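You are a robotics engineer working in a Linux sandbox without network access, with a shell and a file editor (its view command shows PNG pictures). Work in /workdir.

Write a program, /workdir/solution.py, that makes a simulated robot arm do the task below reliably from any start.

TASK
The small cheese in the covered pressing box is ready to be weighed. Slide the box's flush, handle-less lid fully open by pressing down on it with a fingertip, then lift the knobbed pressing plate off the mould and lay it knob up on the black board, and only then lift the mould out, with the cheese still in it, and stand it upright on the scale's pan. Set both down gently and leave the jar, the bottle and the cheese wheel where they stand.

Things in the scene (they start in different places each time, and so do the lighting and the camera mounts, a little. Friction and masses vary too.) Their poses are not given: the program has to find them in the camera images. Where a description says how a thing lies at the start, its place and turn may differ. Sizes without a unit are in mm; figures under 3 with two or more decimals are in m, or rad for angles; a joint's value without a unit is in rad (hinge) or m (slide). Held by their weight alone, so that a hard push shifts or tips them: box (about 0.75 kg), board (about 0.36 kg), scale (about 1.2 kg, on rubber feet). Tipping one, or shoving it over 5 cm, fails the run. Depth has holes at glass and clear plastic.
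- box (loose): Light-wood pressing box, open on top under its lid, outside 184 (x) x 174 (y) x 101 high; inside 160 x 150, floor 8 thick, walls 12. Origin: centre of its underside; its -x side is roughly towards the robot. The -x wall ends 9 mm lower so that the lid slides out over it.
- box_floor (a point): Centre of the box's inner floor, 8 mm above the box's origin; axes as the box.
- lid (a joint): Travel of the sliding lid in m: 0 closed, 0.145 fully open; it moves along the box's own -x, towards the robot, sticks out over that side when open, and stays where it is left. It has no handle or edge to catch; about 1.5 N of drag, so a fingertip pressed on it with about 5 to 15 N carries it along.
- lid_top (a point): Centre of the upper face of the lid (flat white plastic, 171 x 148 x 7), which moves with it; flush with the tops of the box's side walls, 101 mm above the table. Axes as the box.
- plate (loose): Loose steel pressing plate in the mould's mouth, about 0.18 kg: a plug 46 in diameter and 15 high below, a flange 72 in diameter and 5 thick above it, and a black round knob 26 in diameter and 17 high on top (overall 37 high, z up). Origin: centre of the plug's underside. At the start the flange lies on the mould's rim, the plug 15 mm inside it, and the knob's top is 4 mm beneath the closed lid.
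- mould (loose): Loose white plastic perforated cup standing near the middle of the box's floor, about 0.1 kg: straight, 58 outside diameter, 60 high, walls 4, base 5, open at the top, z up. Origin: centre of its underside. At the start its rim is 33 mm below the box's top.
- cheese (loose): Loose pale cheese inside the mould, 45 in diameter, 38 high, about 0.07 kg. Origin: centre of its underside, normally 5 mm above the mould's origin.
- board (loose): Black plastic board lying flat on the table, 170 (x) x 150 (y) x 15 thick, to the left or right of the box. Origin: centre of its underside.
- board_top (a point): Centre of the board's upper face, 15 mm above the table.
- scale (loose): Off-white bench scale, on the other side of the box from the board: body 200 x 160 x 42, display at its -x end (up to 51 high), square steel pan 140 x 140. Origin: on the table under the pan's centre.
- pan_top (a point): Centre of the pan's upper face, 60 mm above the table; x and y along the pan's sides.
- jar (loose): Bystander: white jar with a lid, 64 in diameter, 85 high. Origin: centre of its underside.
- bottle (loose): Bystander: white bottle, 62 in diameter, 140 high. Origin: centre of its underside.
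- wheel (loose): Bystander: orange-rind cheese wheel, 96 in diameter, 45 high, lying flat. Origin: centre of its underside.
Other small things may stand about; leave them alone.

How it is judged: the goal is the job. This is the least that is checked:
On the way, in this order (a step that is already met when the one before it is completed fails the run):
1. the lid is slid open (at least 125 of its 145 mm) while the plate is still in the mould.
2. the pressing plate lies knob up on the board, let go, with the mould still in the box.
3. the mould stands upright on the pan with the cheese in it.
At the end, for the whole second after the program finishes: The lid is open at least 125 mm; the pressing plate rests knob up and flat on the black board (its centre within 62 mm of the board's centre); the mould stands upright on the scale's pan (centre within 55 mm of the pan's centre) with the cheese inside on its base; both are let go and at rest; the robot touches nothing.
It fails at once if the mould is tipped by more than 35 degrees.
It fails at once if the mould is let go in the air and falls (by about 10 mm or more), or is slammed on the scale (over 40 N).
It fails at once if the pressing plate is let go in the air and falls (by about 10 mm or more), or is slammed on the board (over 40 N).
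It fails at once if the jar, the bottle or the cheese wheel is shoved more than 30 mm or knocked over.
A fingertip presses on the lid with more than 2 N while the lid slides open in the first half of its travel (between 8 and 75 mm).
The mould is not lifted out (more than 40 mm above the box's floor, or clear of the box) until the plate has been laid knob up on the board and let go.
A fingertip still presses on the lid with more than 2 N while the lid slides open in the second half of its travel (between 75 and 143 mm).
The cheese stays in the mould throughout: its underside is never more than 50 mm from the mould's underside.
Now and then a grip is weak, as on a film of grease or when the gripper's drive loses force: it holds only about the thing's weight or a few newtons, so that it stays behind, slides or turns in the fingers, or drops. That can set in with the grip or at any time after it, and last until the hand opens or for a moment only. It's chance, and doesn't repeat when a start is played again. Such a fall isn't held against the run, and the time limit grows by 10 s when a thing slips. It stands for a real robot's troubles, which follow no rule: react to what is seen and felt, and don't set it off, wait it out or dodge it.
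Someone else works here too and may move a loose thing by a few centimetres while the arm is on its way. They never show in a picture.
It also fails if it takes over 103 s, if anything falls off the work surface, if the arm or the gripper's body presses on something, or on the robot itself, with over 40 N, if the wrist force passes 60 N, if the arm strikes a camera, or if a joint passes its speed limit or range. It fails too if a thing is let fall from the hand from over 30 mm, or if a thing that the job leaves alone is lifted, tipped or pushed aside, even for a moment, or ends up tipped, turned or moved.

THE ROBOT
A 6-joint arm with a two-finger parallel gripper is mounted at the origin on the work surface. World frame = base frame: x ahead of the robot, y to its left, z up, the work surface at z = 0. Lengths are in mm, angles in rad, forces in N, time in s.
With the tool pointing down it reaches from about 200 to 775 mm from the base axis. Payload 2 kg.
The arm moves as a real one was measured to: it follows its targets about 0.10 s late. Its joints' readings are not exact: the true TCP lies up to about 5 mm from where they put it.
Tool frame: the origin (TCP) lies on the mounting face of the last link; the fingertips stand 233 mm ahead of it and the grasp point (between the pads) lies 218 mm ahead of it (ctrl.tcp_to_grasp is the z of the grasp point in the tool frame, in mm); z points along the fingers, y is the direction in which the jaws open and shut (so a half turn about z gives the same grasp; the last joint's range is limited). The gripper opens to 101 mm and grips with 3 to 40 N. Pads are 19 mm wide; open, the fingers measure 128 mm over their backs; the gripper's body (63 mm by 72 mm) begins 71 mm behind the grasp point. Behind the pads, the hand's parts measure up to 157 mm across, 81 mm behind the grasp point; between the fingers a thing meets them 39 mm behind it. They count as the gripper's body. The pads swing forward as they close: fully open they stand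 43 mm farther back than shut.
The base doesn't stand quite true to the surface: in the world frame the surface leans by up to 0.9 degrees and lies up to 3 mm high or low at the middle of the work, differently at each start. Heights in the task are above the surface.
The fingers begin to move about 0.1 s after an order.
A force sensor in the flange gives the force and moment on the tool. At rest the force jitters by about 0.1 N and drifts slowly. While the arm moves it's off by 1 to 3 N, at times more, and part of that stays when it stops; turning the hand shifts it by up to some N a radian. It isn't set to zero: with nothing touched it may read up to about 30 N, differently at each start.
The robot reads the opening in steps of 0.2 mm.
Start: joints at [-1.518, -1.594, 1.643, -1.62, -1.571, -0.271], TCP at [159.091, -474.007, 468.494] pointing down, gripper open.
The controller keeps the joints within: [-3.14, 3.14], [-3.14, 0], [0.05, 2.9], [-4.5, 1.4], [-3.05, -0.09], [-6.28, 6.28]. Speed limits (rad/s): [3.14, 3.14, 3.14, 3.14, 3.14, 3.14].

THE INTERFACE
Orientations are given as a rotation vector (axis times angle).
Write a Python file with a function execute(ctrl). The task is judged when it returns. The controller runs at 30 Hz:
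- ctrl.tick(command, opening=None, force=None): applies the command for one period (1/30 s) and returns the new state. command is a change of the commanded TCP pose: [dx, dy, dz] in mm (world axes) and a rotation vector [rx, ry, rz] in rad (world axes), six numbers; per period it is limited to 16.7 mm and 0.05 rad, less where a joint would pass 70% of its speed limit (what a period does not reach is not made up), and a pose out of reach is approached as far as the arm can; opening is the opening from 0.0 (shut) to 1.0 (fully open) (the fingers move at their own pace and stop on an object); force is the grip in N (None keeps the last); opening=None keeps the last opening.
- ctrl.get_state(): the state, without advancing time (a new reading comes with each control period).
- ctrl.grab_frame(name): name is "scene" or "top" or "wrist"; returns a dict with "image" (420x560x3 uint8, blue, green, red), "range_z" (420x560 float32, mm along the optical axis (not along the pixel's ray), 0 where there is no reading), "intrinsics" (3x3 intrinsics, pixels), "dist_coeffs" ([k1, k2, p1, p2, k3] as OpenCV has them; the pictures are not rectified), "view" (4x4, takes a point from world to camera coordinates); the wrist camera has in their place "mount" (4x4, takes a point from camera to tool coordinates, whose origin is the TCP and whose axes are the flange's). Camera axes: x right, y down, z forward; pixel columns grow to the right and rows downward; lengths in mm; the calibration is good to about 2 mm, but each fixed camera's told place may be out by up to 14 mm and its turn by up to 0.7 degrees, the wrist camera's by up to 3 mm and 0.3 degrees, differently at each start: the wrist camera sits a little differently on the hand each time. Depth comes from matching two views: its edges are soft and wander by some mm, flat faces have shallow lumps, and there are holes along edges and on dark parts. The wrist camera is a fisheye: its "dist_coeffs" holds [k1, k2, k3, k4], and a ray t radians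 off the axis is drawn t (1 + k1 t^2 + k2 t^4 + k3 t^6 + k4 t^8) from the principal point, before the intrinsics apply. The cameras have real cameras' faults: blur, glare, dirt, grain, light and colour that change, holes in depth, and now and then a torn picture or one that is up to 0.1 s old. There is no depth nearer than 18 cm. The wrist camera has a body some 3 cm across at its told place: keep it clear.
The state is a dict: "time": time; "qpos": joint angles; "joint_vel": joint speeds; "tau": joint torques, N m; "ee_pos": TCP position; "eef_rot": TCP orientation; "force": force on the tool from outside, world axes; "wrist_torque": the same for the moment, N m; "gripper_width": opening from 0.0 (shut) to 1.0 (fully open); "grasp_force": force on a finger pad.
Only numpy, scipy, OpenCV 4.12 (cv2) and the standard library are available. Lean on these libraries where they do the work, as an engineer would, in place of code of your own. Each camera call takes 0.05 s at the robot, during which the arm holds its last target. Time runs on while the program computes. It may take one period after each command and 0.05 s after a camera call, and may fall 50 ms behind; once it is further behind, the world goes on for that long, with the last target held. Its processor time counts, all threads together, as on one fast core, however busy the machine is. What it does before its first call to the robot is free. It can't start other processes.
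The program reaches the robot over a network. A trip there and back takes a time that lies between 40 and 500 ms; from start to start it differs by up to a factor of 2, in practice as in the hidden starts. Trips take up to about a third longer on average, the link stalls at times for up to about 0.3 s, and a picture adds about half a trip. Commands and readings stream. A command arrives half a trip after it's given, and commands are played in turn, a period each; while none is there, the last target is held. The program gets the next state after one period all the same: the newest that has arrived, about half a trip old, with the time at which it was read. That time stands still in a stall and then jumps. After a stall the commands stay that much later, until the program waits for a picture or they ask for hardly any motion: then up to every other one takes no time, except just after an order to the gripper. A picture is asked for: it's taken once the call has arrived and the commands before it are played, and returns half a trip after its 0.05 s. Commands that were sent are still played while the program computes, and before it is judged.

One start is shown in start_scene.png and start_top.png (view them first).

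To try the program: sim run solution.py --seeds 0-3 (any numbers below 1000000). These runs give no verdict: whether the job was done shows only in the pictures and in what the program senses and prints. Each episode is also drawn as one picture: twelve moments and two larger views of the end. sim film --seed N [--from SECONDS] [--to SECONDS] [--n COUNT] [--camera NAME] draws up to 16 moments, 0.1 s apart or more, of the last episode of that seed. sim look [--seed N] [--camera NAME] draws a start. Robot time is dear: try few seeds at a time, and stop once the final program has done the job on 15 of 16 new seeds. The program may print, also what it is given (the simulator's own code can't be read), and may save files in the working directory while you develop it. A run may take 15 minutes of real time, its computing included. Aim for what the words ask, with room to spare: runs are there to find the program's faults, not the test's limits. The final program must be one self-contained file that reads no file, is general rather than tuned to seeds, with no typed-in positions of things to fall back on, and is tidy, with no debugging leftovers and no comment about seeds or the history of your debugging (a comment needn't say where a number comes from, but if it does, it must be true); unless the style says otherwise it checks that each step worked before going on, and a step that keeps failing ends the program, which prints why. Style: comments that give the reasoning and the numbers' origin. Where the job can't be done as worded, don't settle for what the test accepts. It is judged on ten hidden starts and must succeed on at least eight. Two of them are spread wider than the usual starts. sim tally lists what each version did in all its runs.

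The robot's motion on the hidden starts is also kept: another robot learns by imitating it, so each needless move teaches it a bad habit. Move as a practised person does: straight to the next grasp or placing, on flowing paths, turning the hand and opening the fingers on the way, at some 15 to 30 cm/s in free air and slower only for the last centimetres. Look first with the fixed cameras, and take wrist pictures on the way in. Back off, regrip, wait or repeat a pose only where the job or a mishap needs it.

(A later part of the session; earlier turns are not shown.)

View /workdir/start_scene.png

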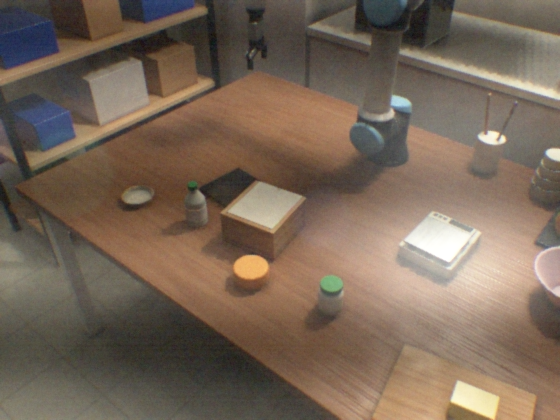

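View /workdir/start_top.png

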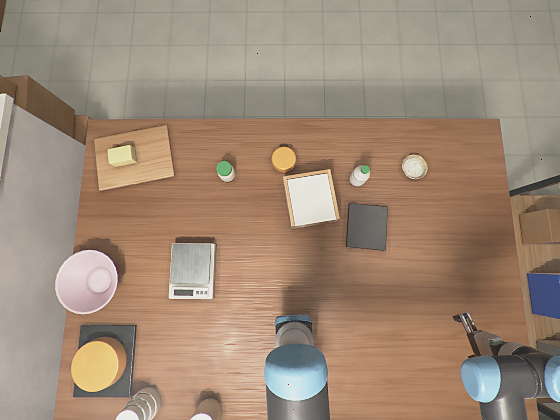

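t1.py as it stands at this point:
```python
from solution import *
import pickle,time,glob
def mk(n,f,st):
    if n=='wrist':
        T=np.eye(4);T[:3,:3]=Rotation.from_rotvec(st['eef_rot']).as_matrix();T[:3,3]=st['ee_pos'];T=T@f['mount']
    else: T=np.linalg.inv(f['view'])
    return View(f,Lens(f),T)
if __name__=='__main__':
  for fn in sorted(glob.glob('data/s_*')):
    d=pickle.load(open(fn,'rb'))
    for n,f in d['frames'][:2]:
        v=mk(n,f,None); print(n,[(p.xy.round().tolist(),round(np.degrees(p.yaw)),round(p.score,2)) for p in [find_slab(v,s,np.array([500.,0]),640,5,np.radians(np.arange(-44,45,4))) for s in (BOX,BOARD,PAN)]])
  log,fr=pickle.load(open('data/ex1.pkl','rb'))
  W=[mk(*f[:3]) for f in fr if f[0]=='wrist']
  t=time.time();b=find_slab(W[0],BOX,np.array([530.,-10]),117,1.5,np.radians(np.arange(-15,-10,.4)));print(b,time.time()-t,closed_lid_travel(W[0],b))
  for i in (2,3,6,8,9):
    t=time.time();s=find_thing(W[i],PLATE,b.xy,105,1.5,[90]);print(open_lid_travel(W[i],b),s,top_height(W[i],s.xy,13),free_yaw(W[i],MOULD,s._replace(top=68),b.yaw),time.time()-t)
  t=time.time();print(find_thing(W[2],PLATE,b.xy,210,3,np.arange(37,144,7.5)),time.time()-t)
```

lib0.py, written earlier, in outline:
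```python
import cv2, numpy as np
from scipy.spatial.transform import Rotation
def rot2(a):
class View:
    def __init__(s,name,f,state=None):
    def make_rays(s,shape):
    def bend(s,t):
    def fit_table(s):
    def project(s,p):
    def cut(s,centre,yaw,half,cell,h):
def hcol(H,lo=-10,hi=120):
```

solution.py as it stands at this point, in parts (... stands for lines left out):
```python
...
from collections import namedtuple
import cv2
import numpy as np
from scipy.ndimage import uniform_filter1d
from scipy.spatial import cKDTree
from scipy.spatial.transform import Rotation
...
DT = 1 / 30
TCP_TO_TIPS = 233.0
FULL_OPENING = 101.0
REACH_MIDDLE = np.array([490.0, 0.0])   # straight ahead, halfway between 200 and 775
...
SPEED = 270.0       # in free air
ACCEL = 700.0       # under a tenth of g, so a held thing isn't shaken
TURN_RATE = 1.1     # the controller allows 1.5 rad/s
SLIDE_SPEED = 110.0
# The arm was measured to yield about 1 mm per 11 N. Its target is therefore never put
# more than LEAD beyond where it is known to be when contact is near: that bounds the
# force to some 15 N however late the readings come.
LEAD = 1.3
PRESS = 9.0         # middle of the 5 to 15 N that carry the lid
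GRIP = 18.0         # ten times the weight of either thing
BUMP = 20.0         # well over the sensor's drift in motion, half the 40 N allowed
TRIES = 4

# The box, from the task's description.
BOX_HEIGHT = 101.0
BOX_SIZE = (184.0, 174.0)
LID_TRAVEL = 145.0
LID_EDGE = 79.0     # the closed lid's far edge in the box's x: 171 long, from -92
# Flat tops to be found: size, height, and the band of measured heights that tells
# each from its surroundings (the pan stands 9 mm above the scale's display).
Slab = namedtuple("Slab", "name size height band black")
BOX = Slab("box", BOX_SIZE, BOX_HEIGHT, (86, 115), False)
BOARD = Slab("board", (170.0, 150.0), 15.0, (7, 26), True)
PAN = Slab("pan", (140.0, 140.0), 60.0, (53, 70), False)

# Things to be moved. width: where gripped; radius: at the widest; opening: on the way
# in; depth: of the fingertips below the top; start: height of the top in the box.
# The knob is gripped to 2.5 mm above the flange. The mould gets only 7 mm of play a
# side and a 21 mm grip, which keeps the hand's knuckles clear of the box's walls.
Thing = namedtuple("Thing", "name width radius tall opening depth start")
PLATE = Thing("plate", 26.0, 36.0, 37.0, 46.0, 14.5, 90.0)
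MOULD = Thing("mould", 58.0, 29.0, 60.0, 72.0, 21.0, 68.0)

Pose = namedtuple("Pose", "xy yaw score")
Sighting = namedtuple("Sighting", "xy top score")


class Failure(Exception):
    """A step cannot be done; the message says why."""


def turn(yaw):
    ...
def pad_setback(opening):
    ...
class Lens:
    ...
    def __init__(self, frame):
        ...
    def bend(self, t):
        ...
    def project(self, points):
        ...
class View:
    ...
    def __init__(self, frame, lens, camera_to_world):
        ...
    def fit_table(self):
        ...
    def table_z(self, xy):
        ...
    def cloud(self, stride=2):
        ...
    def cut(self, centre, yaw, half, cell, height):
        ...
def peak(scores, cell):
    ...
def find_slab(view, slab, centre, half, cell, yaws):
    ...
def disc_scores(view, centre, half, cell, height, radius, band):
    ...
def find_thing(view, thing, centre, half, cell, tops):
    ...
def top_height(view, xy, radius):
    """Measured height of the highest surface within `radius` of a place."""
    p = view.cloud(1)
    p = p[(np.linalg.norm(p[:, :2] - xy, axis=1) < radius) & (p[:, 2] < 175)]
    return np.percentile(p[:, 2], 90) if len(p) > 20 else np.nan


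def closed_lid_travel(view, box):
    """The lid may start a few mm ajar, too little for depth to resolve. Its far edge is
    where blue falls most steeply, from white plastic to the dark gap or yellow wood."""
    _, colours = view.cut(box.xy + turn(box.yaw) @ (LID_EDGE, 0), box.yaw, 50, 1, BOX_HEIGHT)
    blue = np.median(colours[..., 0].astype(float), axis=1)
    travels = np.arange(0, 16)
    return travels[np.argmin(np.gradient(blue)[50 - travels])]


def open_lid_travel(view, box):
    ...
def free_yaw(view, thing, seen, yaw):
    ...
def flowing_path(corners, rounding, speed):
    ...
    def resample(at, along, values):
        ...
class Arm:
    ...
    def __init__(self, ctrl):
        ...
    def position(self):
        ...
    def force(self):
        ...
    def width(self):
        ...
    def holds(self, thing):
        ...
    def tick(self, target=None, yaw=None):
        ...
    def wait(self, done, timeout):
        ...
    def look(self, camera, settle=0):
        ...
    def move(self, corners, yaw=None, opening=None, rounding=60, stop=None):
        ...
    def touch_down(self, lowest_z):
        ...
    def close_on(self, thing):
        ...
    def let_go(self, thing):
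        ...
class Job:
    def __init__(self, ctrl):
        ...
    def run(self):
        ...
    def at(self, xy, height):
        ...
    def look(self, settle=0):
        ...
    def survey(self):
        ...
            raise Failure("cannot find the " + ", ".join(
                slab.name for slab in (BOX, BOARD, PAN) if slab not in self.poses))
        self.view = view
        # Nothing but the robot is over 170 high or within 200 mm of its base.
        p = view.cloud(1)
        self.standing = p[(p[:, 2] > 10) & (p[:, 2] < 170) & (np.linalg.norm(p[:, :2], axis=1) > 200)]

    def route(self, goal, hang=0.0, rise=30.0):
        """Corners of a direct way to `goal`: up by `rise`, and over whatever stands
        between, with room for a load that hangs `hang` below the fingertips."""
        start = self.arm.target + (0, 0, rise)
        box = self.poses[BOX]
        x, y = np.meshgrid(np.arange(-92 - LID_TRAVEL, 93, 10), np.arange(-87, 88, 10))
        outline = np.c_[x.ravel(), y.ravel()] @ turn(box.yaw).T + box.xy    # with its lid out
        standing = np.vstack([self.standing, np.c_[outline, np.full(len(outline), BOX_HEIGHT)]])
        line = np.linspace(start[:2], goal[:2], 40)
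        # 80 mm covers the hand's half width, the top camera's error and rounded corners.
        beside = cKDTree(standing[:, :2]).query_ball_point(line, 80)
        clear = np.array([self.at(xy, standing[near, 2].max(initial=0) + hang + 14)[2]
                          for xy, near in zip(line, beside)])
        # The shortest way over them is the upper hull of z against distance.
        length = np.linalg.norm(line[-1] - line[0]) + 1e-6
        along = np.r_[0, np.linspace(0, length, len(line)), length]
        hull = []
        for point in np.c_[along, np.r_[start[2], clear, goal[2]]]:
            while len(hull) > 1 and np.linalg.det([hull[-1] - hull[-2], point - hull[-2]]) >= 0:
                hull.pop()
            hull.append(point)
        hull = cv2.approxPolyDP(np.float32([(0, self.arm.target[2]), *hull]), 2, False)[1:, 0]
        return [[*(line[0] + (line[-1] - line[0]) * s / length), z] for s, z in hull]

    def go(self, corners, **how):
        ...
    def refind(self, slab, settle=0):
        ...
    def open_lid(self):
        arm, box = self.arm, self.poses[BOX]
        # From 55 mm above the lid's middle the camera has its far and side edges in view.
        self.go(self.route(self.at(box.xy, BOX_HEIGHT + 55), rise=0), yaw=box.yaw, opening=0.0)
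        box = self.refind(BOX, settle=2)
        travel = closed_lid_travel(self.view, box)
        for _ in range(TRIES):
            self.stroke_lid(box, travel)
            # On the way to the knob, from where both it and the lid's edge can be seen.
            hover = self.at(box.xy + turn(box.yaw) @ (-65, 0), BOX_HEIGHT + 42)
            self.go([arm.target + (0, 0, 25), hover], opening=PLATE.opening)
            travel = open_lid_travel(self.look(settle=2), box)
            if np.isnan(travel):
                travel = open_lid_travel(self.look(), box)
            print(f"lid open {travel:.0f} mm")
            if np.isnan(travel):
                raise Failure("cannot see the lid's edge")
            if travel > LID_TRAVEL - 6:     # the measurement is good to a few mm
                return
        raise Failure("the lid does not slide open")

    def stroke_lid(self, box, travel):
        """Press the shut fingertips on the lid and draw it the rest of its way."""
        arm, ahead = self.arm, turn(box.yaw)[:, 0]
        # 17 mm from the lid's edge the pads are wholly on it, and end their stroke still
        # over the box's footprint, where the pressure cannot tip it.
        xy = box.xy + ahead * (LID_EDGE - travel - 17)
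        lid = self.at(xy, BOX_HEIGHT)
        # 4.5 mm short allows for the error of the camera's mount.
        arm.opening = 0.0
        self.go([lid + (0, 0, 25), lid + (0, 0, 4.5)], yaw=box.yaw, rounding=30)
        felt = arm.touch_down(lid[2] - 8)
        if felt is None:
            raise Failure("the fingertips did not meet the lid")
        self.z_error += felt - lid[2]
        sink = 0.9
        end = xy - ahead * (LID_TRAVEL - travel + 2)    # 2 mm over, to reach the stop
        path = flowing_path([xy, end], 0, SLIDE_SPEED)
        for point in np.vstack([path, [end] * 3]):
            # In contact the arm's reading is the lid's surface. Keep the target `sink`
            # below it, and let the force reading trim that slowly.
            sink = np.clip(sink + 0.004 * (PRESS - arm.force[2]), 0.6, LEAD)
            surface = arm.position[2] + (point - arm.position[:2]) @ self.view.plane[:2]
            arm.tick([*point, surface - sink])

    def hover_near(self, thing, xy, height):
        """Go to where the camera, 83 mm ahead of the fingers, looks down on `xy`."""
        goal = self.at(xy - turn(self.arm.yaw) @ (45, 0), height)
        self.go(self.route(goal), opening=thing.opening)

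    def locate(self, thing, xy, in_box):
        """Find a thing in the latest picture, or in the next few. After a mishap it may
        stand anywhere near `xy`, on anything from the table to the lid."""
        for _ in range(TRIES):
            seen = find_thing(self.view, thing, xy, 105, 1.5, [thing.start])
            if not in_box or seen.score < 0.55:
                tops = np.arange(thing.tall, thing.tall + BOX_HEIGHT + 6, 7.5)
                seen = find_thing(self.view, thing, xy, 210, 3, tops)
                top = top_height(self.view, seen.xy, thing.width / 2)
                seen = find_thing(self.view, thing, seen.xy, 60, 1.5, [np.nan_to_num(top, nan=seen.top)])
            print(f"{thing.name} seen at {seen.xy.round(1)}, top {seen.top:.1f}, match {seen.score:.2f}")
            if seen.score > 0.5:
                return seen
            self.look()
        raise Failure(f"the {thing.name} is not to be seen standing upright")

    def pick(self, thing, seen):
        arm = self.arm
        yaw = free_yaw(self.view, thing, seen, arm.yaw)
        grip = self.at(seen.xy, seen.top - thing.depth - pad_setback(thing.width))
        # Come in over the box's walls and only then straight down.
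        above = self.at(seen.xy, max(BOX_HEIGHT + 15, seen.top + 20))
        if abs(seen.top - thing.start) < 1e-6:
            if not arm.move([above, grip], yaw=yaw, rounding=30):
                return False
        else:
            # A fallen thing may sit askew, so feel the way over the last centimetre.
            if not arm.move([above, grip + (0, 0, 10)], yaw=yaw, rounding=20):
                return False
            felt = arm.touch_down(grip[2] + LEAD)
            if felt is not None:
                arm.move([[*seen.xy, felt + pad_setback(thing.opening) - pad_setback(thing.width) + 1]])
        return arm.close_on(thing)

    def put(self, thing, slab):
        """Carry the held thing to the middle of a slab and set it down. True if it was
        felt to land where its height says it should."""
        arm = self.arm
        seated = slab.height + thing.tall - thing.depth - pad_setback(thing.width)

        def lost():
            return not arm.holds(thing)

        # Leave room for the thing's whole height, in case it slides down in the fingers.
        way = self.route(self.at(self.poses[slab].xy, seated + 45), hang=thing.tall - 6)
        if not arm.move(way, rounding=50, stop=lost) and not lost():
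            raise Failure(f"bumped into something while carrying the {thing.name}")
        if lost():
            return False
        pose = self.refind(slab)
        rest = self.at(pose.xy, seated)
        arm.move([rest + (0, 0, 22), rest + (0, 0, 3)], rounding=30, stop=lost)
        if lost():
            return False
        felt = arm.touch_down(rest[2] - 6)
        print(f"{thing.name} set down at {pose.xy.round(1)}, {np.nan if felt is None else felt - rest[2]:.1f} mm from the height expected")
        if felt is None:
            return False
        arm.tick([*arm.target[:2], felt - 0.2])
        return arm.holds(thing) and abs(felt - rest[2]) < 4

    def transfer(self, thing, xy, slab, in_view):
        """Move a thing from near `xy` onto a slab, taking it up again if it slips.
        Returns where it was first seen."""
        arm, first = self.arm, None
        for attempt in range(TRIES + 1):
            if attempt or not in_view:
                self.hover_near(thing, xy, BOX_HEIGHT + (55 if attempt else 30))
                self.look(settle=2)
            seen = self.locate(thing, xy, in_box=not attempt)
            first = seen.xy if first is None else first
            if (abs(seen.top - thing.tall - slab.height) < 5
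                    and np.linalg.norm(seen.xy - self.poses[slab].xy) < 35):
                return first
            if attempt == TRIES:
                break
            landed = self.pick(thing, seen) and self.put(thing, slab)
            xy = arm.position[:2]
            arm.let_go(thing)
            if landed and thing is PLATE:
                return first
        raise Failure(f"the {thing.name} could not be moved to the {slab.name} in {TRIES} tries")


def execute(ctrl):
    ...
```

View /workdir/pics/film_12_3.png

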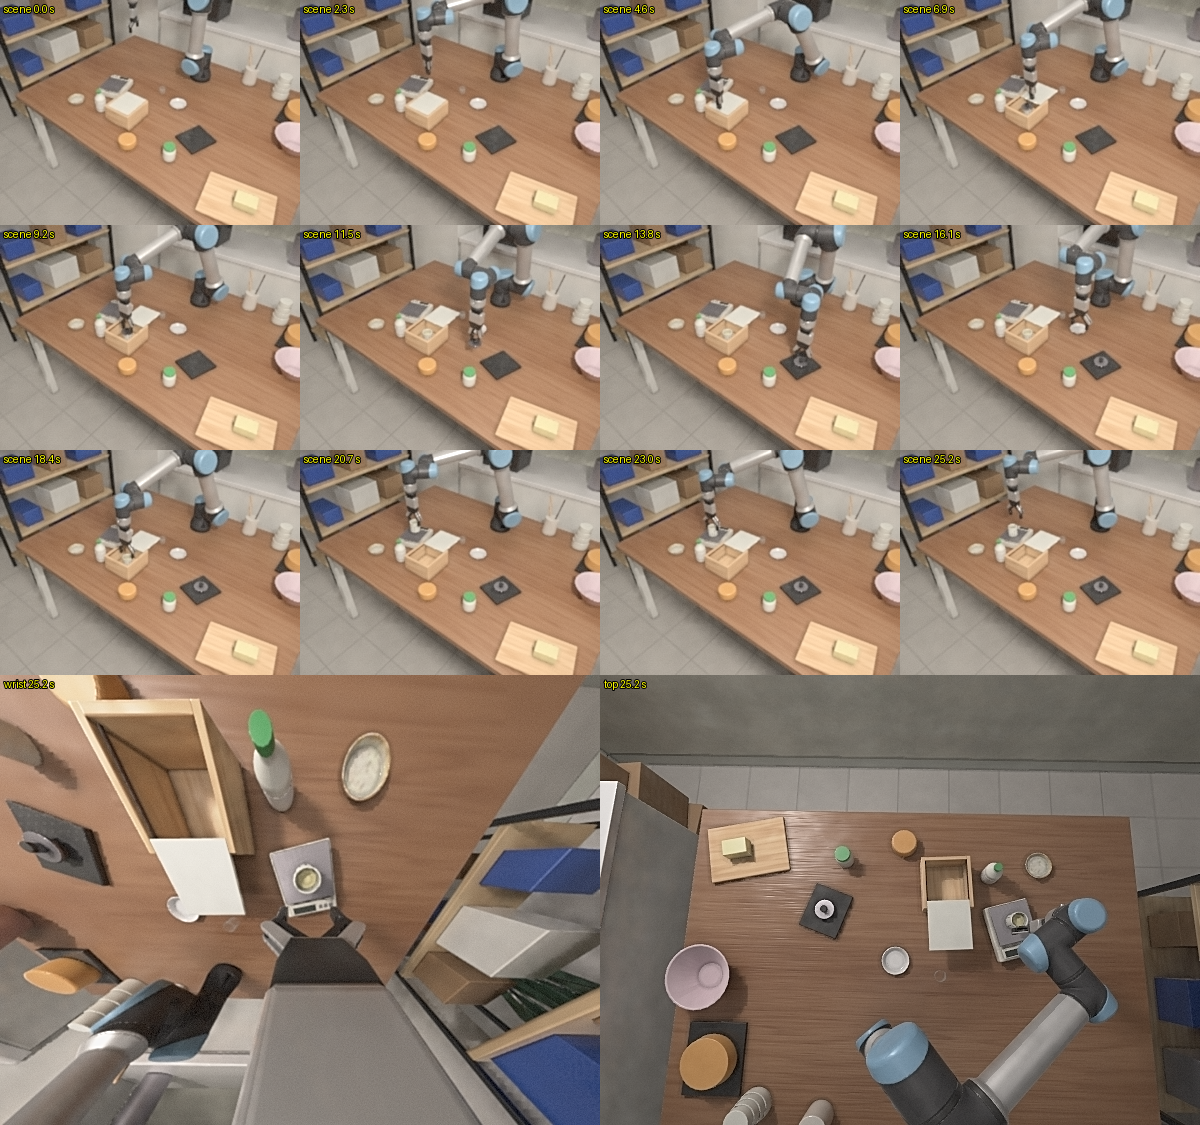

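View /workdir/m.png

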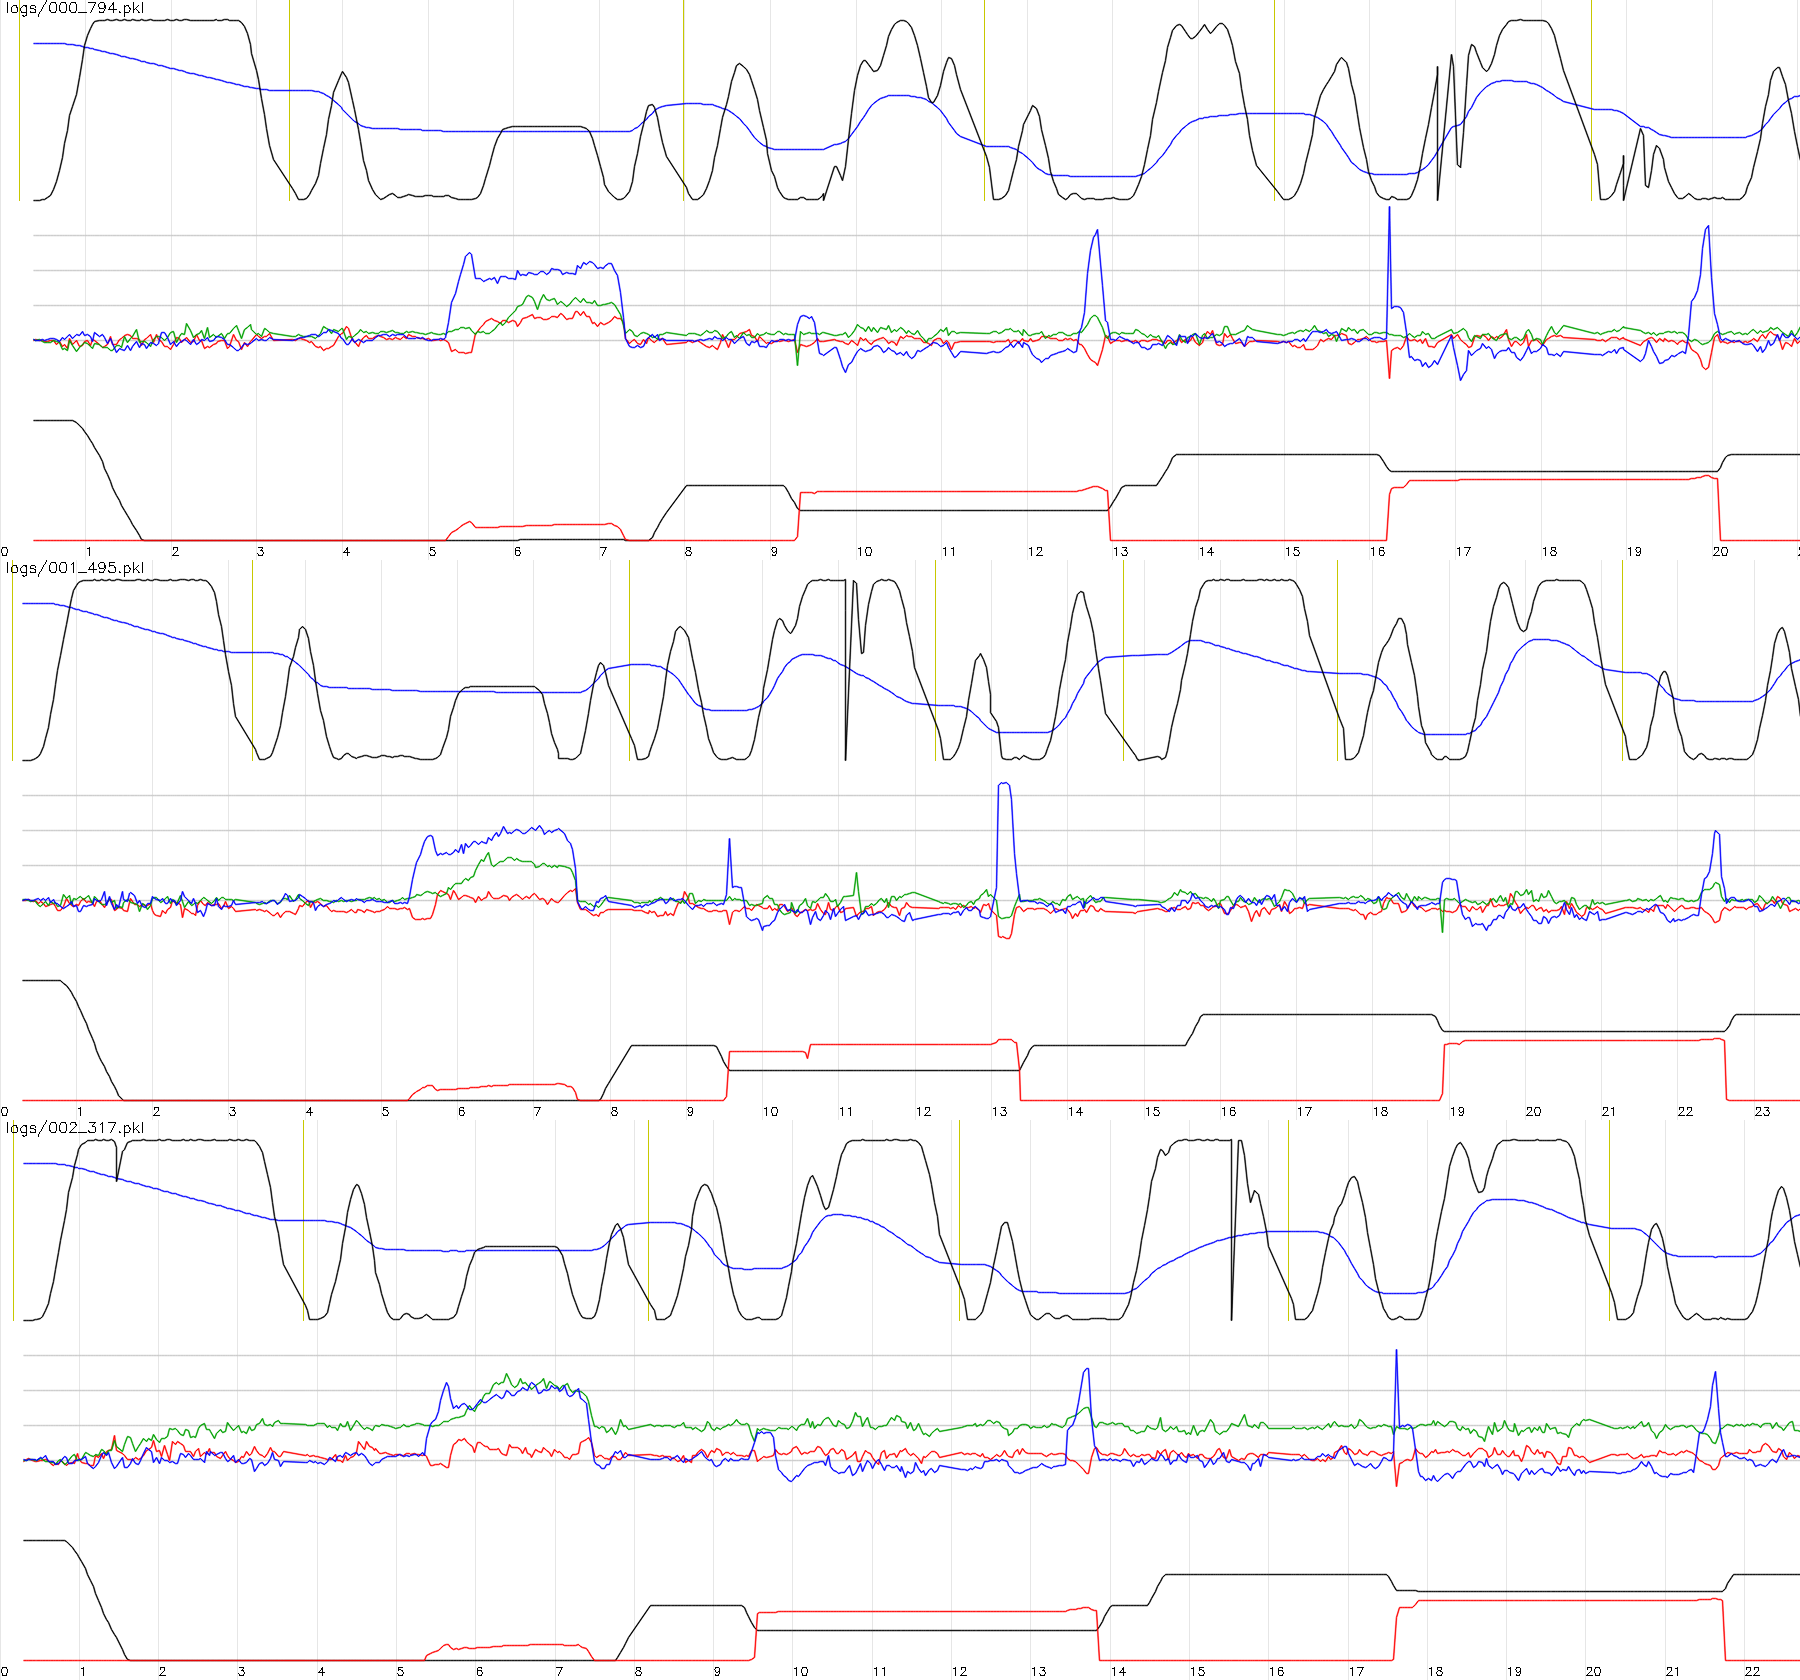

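```bash
cd /workdir; cat > t2.py <<'E'
from t1 import *
import sys
rows=[]
for fn in sys.argv[1:]:
    log,fr=pickle.load(open(fn,'rb')); V=[mk(*f[:3]) for f in fr]
    b=find_slab(V[0],BOX,REACH_MIDDLE,680,5,np.radians(np.arange(-44,45,4)))
    b=find_slab(V[1],BOX,b.xy,180,3,b.yaw+np.radians(np.arange(-15,16,3)))
    b=find_slab(V[1],BOX,b.xy,117,1.5,b.yaw+np.radians(np.arange(-2.4,2.5,.4)))
    def sharp(v,y):
        _,c=v.cut(b.xy,y,100,1,101); g=c[100:185,:,0].astype(float).mean(0); d=np.diff(g)**2; return d[:40].sum(),d[-40:].sum()
    ys=b.yaw+np.radians(np.arange(-3,3,.1))
    print(fn,np.degrees(b.yaw),b.score,[np.degrees(ys[np.argmax([sharp(v,y) for y in ys],0)]).round(1) for v in V[1:3]], closed_lid_travel(V[1],b))
    r=[]
    for v,f in zip(V,fr):
        if f[2]['grasp_force']>3:
            tip=f[2]['ee_pos']-[0,0,233]; H=v.heights-(tip[2]-v.table_z(tip[:2]))
            from lib0 import hcol
            r+= [cv2.resize(x[150:270,230:350],None,fx=3.5,fy=3.5,interpolation=cv2.INTER_NEAREST) for x in (v.image,hcol(H,-50,40))]
    rows.append(np.hstack((r+[np.zeros((420,420,3),np.uint8)]*4)[:4]))
cv2.imwrite('m.png',np.vstack(rows))
E
python3 t2.py logs/00*; python3 -c "
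import pickle,numpy as np
np.set_printoptions(precision=2,suppress=True)
log,fr=pickle.load(open('logs/001_495.pkl','rb'))
for c,o,s in log:
    if 10.4<s['time']<10.8: print(round(s['time'],2),s['gripper_width']*101,s['grasp_force'],s['force'])"
```

View /workdir/m.png

```text
logs/000_794.pkl -13.0 0.5838180184364319 [array([-13.1, -13.1]), array([-12.6, -12.2])] 6
logs/001_495.pkl 3.8 0.628904402256012 [array([4.1, 3.9]), array([4.4, 4.4])] 2
logs/002_317.pkl 16.400000000000002 0.6542037725448608 [array([16.6, 16.8]), array([17.2, 17.3])] 1
10.43 24.988482142857144 16.253035068511963 [ 0.14 -1.78 -1.28]
10.46 24.988482142857144 16.253216564655304 [-0.09 -1.54 -0.87]
10.48 24.988482142857144 16.253150403499603 [ 0.42 -0.59 -1.23]
10.53 24.988482142857144 16.253178119659424 [ 0.71 -0.41 -1.26]
10.56 24.988482142857144 15.845616459846497 [ 1.    0.4  -0.82]
10.59 24.988482142857144 13.75653013586998 [ 0.87 -0.69 -1.2 ]
10.62 24.498511904761905 18.489028087060433 [ 0.95 -1.14 -3.04]
10.66 24.498511904761905 18.491442126687616 [ 0.83 -0.14 -1.95]
10.69 24.498511904761905 18.491525382560212 [ 0.99 -0.21 -1.17]
10.72 24.498511904761905 18.491496560163796 [ 1.86  0.06 -2.18]
10.76 24.498511904761905 18.491830234997906 [ 0.98  0.43 -2.43]
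10.79 24.498511904761905 18.491852645238396 [ 0.39  0.45 -1.75]
```

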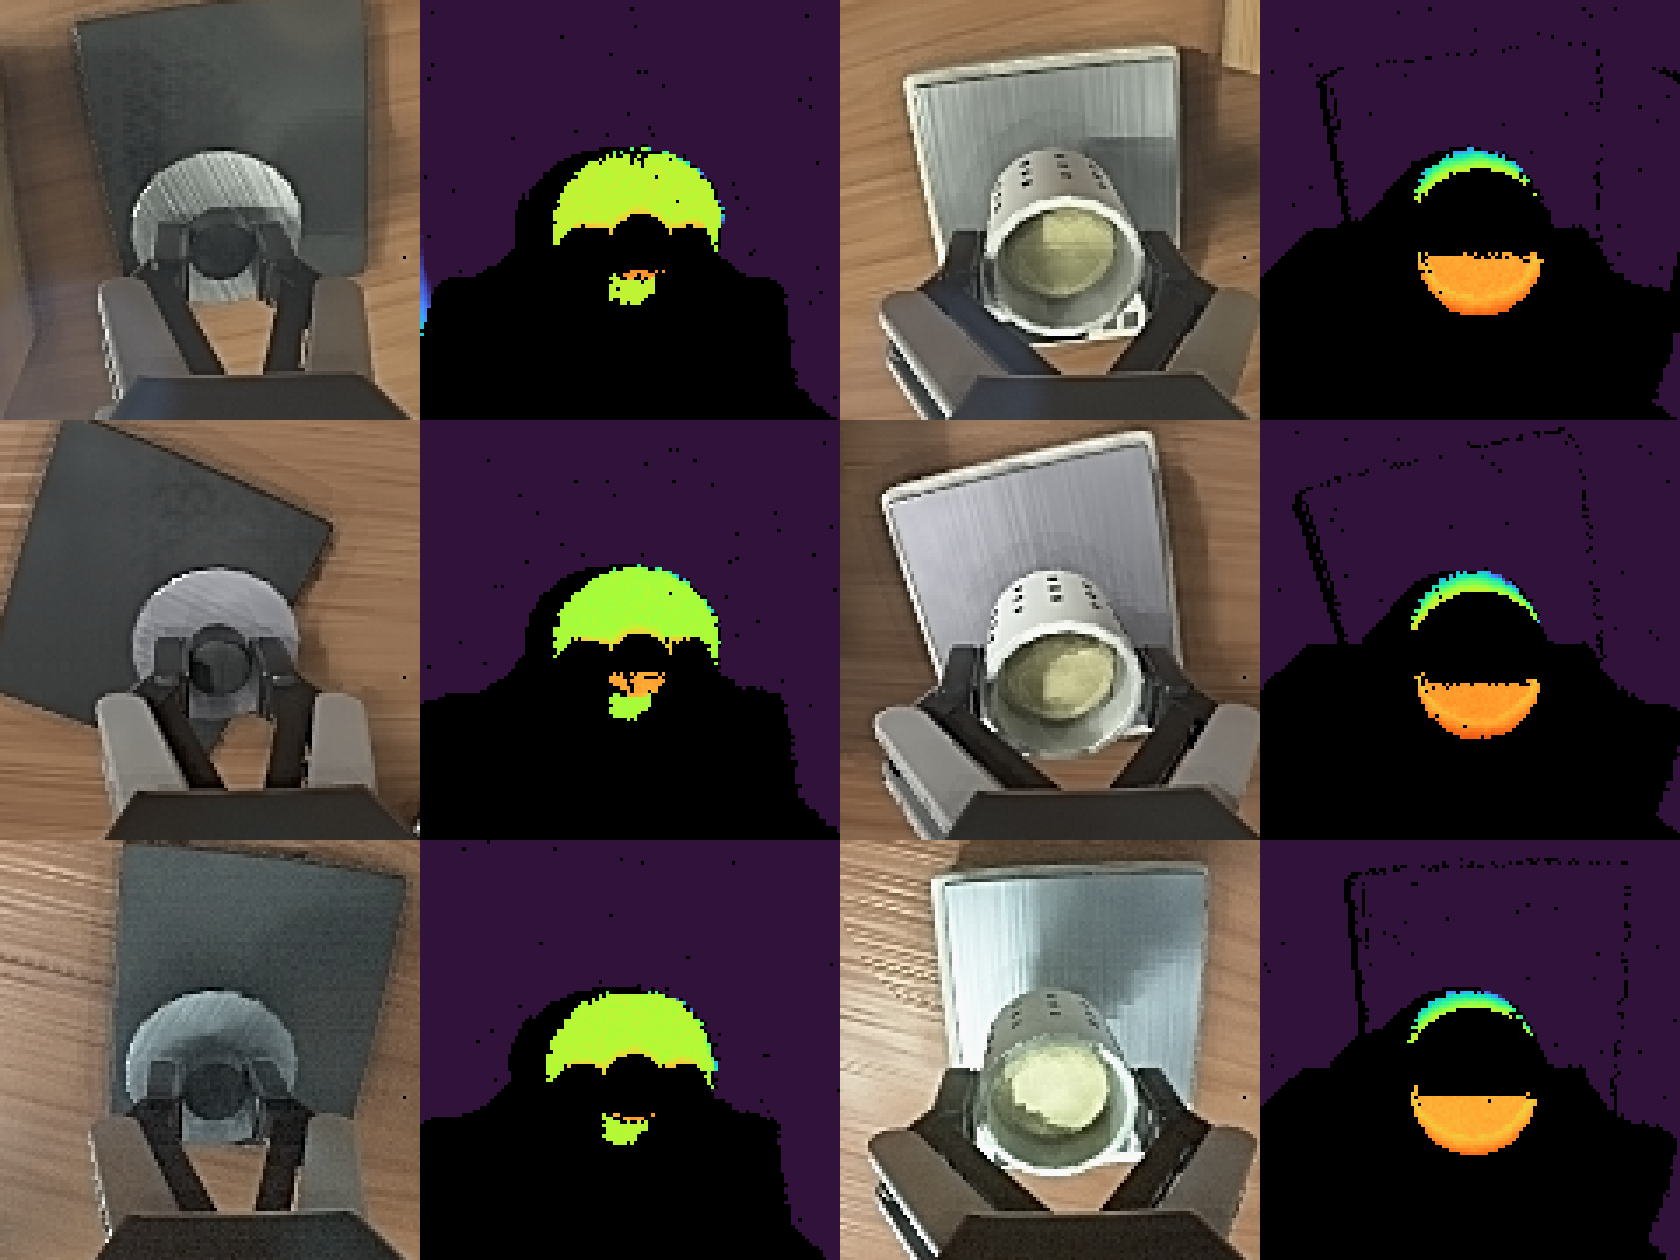

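```bash
cd /workdir; cat > e2.py <<'E'
exec(open('ed.py').read())
rep('GRIP = 18.0         # ten times the weight of either thing','GRIP = 15.0         # eight times the weight of either thing')
rep('TRIES = 4\n','UNSEEN = 80.0       # glass gives no depth, so things this high are assumed everywhere\nTRIES = 4\n')
between('# Things to be moved.','Pose = namedtuple','''# Things to be moved. width: where gripped; radius: at the widest; opening: on the way
# in; depth: of the fingertips below the top; start: height of the top in the box;
# face: height over its underside of the flat (flange, cheese) seen while it is held.
# The knob is gripped to 2.5 mm above the flange. The mould gets only 7 mm of play a
# side and a 21 mm grip, which keeps the hand's knuckles clear of the box's walls.
Thing = namedtuple("Thing", "name width radius tall opening depth start face")
PLATE = Thing("plate", 26.0, 36.0, 37.0, 46.0, 14.5, 90.0, 20.0)
MOULD = Thing("mould", 58.0, 29.0, 60.0, 72.0, 21.0, 68.0, 43.0)

''')
rep('''def closed_lid_travel(''','''def underside_height(view, thing, xy, expected):
    """Height of the held thing's underside. A weak grip may have let it slide down by
    up to the grip's depth; `expected` holds if its face gives no depth."""
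    p = view.cloud(1)
    distance = np.linalg.norm(p[:, :2] - xy, axis=1)
    on_face = (distance > 19) & (distance < 31) if thing is PLATE else distance < 16
    heights = p[on_face, 2] - thing.face
    heights = heights[(heights < expected + 5) & (heights > expected - thing.depth - 8)]
    return np.median(heights) if len(heights) > 30 else expected


def closed_lid_travel(''')
between('''    def route(self''','''        box = self.poses[BOX]
        x, y''','''    def route(self, goal, rise=0.0, hang=0.0):
        """Corners of a direct way to `goal`: up by `rise`, and over whatever stands
        between, with room for a load that hangs `hang` below the fingertips."""
        start = self.arm.target + (0, 0, rise)
''')
between('''        line = np.linspace(start''','''        hull = []''','''        length = np.linalg.norm(goal[:2] - start[:2]) + 1e-6
        line, along = np.linspace(start[:2], goal[:2], 40), np.linspace(0, length, 40)
        # 80 mm covers the hand's half width, the top camera's error and rounded corners.
        beside = cKDTree(standing[:, :2]).query_ball_point(line, 80)
        highest = np.array([standing[near, 2].max(initial=0) for near in beside])
        highest = np.maximum(highest, UNSEEN * (np.minimum(along, length - along) > 45))
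        clear = [self.at(xy, height + hang + 14)[2] for xy, height in zip(line, highest)]
        # The shortest way over them is the upper hull of z against distance.
''')
rep('np.c_[along, np.r_[start[2], clear, goal[2]]]','np.c_[np.r_[0, along, length], np.r_[start[2], clear, goal[2]]]')
rep('BOX_HEIGHT + 55), rise=0), yaw','BOX_HEIGHT + 55)), yaw')
between('''        sink = 0.9''','''    def locate(''','''        sink, aside, across = 0.9, 0.0, turn(box.yaw)[:, 1]
        end = xy - ahead * (LID_TRAVEL - travel + 2)    # 2 mm over, to reach the stop
        path = flowing_path([xy, end], 0, SLIDE_SPEED)
        for point in np.vstack([path, [end] * 3]):
            # In contact the arm's reading is the lid's surface. Keep the target `sink`
            # below it, and give way sideways to the groove. Both gains are low, as the
            # force is known some 0.3 s late.
            sink = np.clip(sink + 0.004 * (PRESS - arm.force[2]), 0.6, LEAD)
            aside += 0.007 * arm.force[:2] @ across
            surface = arm.position[2] + (point - arm.position[:2]) @ self.view.plane[:2]
            arm.tick([*(point + aside * across), surface - sink])

    def look_down_on(self, thing, xy, height):
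        """Picture from where the camera, 83 mm ahead of the fingers, is nearly over `xy`."""
        goal = self.at(xy - turn(self.arm.yaw) @ (45, 0), height)
        rise = np.clip(goal[2] - self.arm.target[2], 0, 35)     # straight off what was let go
        self.go(self.route(goal, rise), opening=thing.opening)
        self.look(settle=2)

''')
rep('def pick(self, thing, seen):','def pick(self, thing, seen, fallen):')
rep('if abs(seen.top - thing.start) < 1e-6:','if not fallen:')
between('''        seated = slab.height''','''        def lost''','''        hang = thing.tall - thing.depth - pad_setback(thing.width)

''')
rep('''        # Leave room for the thing's whole height, in case it slides down in the fingers.
        way = self.route(self.at(self.poses[slab].xy, seated + 45), hang=thing.tall - 6)''','''        # Leave room for the thing to slide down in the fingers.
        hover = self.at(self.poses[slab].xy, slab.height + hang + 45)
        way = self.route(hover, rise=30, hang=hang + 0.8 * thing.depth)''')
rep('''        rest = self.at(pose.xy, seated)
''','''        here = arm.position
        tips = here[2] - self.at(here[:2], 0)[2]
        hang = tips - underside_height(self.view, thing, here[:2], tips - hang)
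        rest = self.at(pose.xy, slab.height + hang)
''')
rep('''                self.hover_near(thing, xy, BOX_HEIGHT + (55 if attempt else 30))
                self.look(settle=2)
''','''                self.look_down_on(thing, xy, BOX_HEIGHT + (55 if attempt else 30))
''')
rep('self.pick(thing, seen) and','self.pick(thing, seen, fallen=attempt > 0) and')
rep('''        felt = arm.touch_down(rest[2] - 6)
''','''        felt = arm.touch_down(rest[2] - 6)
        print("hang", round(hang, 1), "zerr", round(self.z_error, 1), "yaw", round(np.degrees(arm.yaw - self.poses[BOX].yaw)), "score", round(pose.score, 2))
''')
rep('''        yaw = free_yaw(self.view, thing, seen, arm.yaw)
''','''        yaw = free_yaw(self.view, thing, seen, arm.yaw)
        print("in box", ((seen.xy - self.poses[BOX].xy) @ turn(self.poses[BOX].yaw)).round(1))
''')
save()
E
python3 e2.py; sim run dev.py --seeds 4-11
```

```text
seed 4: ran (24.51 s, 0.18 s of it while the program computed)
  peaks (forces smoothed over 0.04 s; joint_speed as a share of its limit): {'wrist_N': 12.86, 'joint_speed': 0.23}
  printed:
    lid open 141 mm
    plate seen at [554.1 110.3], top 90.0, match 0.84
    in box [ 0.3 -1.5]
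    hang 21.9 zerr 0.9 yaw 0 score 0.59
    plate set down at [637.6 329.4], -0.1 mm from the height expected
    mould seen at [555.6 110.3], top 68.0, match 0.74
    in box [ 1.8 -1.1]
    hang 30.4 zerr 0.9 yaw 0 score 0.57
    mould set down at [ 509. -276.], -0.7 mm from the height expected
    mould seen at [ 509.  -274.5], top 119.0, match 0.73
    done
    logs/006_362.pkl
seed 5: ran (25.01 s, 0.19 s of it while the program computed)
  peaks (forces smoothed over 0.04 s; joint_speed as a share of its limit): {'wrist_N': 13.27, 'joint_speed': 0.2}
  printed:
    lid open 144 mm
    plate seen at [603.1  21.6], top 90.0, match 0.83
    in box [-9.7 -1.1]
    hang 20.9 zerr 1.9 yaw 0 score 0.56
    plate set down at [ 566.5 -353.7], 0.5 mm from the height expected
    mould seen at [603.1  21.6], top 68.0, match 0.73
    in box [-9.7 -1.1]
    hang 32.8 zerr 1.9 yaw 0 score 0.47
    mould set down at [388.6 455.3], 0.6 mm from the height expected
    mould seen at [387.9 455.3], top 119.9, match 0.72
    done
    logs/004_962.pkl
seed 6: ran (26.75 s, 0.17 s of it while the program computed)
  peaks (forces smoothed over 0.04 s; joint_speed as a share of its limit): {'wrist_N': 13.9, 'joint_speed': 0.2}
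  printed:
    lid open 141 mm
    plate seen at [679.7  81.3], top 90.0, match 0.83
    in box [8.9 2. ]
    hang 21.2 zerr -2.8 yaw 0 score 0.52
    plate set down at [ 351.6 -317.4], 0.3 mm from the height expected
    mould seen at [679.7  81.3], top 68.0, match 0.74
    in box [8.9 2. ]
    hang 30.1 zerr -2.8 yaw 0 score 0.53
    mould set down at [419.8 428.5], -0.5 mm from the height expected
    mould seen at [419.8 430. ], top 119.3, match 0.74
    done
    logs/005_7.pkl
seed 7: ran (26.3 s, 0.19 s of it while the program computed)
  peaks (forces smoothed over 0.04 s; joint_speed as a share of its limit): {'wrist_N': 11.32, 'joint_speed': 0.19}
  printed:
    lid open 144 mm
    plate seen at [649.2 -61.7], top 90.0, match 0.85
    in box [-5.5  6.8]
    hang 20.9 zerr -0.1 yaw 0 score 0.55
    plate set down at [529.1 437.8], 0.5 mm from the height expected
    mould seen at [650.  -61.7], top 68.0, match 0.73
    in box [-4.8  6.9]
    hang 29.7 zerr -0.1 yaw 0 score 0.48
    mould set down at [ 496.  -444.9], 0.1 mm from the height expected
    mould seen at [ 496.  -443.3], top 119.7, match 0.73
    done
    logs/003_482.pkl
seed 8: ran (24.24 s, 0.17 s of it while the program computed)
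  peaks (forces smoothed over 0.04 s; joint_speed as a share of its limit): {'wrist_N': 13.69, 'joint_speed': 0.21}; upsets: ['board was moved 16 mm at 11.1 s']
  printed:
    lid open 142 mm
    plate seen at [569.8 -16.5], top 90.0, match 0.86
    in box [ 5.9 -1.2]
    hang 20.9 zerr -0.3 yaw 0 score 0.58
    plate set down at [ 483.7 -324.5], 0.4 mm from the height expected
    mould seen at [569.8 -16.5], top 68.0, match 0.74
    in box [ 5.9 -1.2]
    hang 29.7 zerr -0.3 yaw 0 score 0.51
    mould set down at [448.4 377.8], 0.1 mm from the height expected
    mould seen at [448.4 379.3], top 119.6, match 0.71
    done
    logs/007_841.pkl
seed 9: ran (24.65 s, 0.17 s of it while the program computed)
  peaks (forces smoothed over 0.04 s; joint_speed as a share of its limit): {'wrist_N': 13.44, 'joint_speed': 0.21}; upsets: ['board was moved 22 mm at 11.2 s']
  printed:
    lid open 144 mm
    plate seen at [574.5 -86.5], top 90.0, match 0.83
    in box [3.1 8.6]
    hang 21.3 zerr -0.6 yaw 0 score 0.37
    plate set down at [526.2 261.5], 0.7 mm from the height expected
    mould seen at [574.5 -88. ], top 68.0, match 0.73
    in box [2.9 7.1]
    hang 29.8 zerr -0.6 yaw 0 score 0.42
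    mould set down at [ 406.4 -392.2], 0.1 mm from the height expected
    mould seen at [ 406.4 -393. ], top 120.0, match 0.72
    done
    logs/009_400.pkl
seed 10: ran (24.02 s, 0.18 s of it while the program computed)
  peaks (forces smoothed over 0.04 s; joint_speed as a share of its limit): {'wrist_N': 12.61, 'joint_speed': 0.2}
  printed:
    lid open 143 mm
    plate seen at [607.6 -43. ], top 90.0, match 0.83
    in box [-1.4 -4.8]
    hang 21.8 zerr 0.4 yaw 0 score 0.54
    plate set down at [ 498.  -321.4], 0.0 mm from the height expected
    mould seen at [607.6 -40. ], top 68.0, match 0.73
    in box [-1.9 -1.9]
    hang 30.3 zerr 0.4 yaw 0 score 0.5
    mould set down at [458.2 384.7], -0.5 mm from the height expected
    mould seen at [458.2 387.7], top 119.6, match 0.73
    done
    logs/010_336.pkl
seed 11: ran (27.86 s, 0.17 s of it while the program computed)
  peaks (forces smoothed over 0.04 s; joint_speed as a share of its limit): {'wrist_N': 13.13, 'joint_speed': 0.2}
  printed:
    lid open 143 mm
    plate seen at [650.2  53.2], top 90.0, match 0.84
    in box [-7.7  5.7]
    hang 21.3 zerr 0.1 yaw 0 score 0.6
    plate set down at [ 357.6 -424.4], 0.1 mm from the height expected
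    mould seen at [650.2  53.2], top 68.0, match 0.75
    in box [-7.7  5.7]
    hang 29.9 zerr 0.1 yaw 0 score 0.57
    mould set down at [494. 405.], -0.3 mm from the height expected
    mould seen at [494. 405.], top 119.4, match 0.74
    done
    logs/008_667.pkl
seed 4 drawn, picture: /workdir/pics/film_20_4.png
seed 5 drawn, picture: /workdir/pics/film_20_5.png
seed 6 drawn, picture: /workdir/pics/film_20_6.png
seed 7 drawn, picture: /workdir/pics/film_20_7.png
seed 8 drawn, picture: /workdir/pics/film_20_8.png
seed 9 drawn, picture: /workdir/pics/film_20_9.png
seed 10 drawn, picture: /workdir/pics/film_20_10.png
seed 11 drawn, picture: /workdir/pics/film_20_11.png
8 run
```

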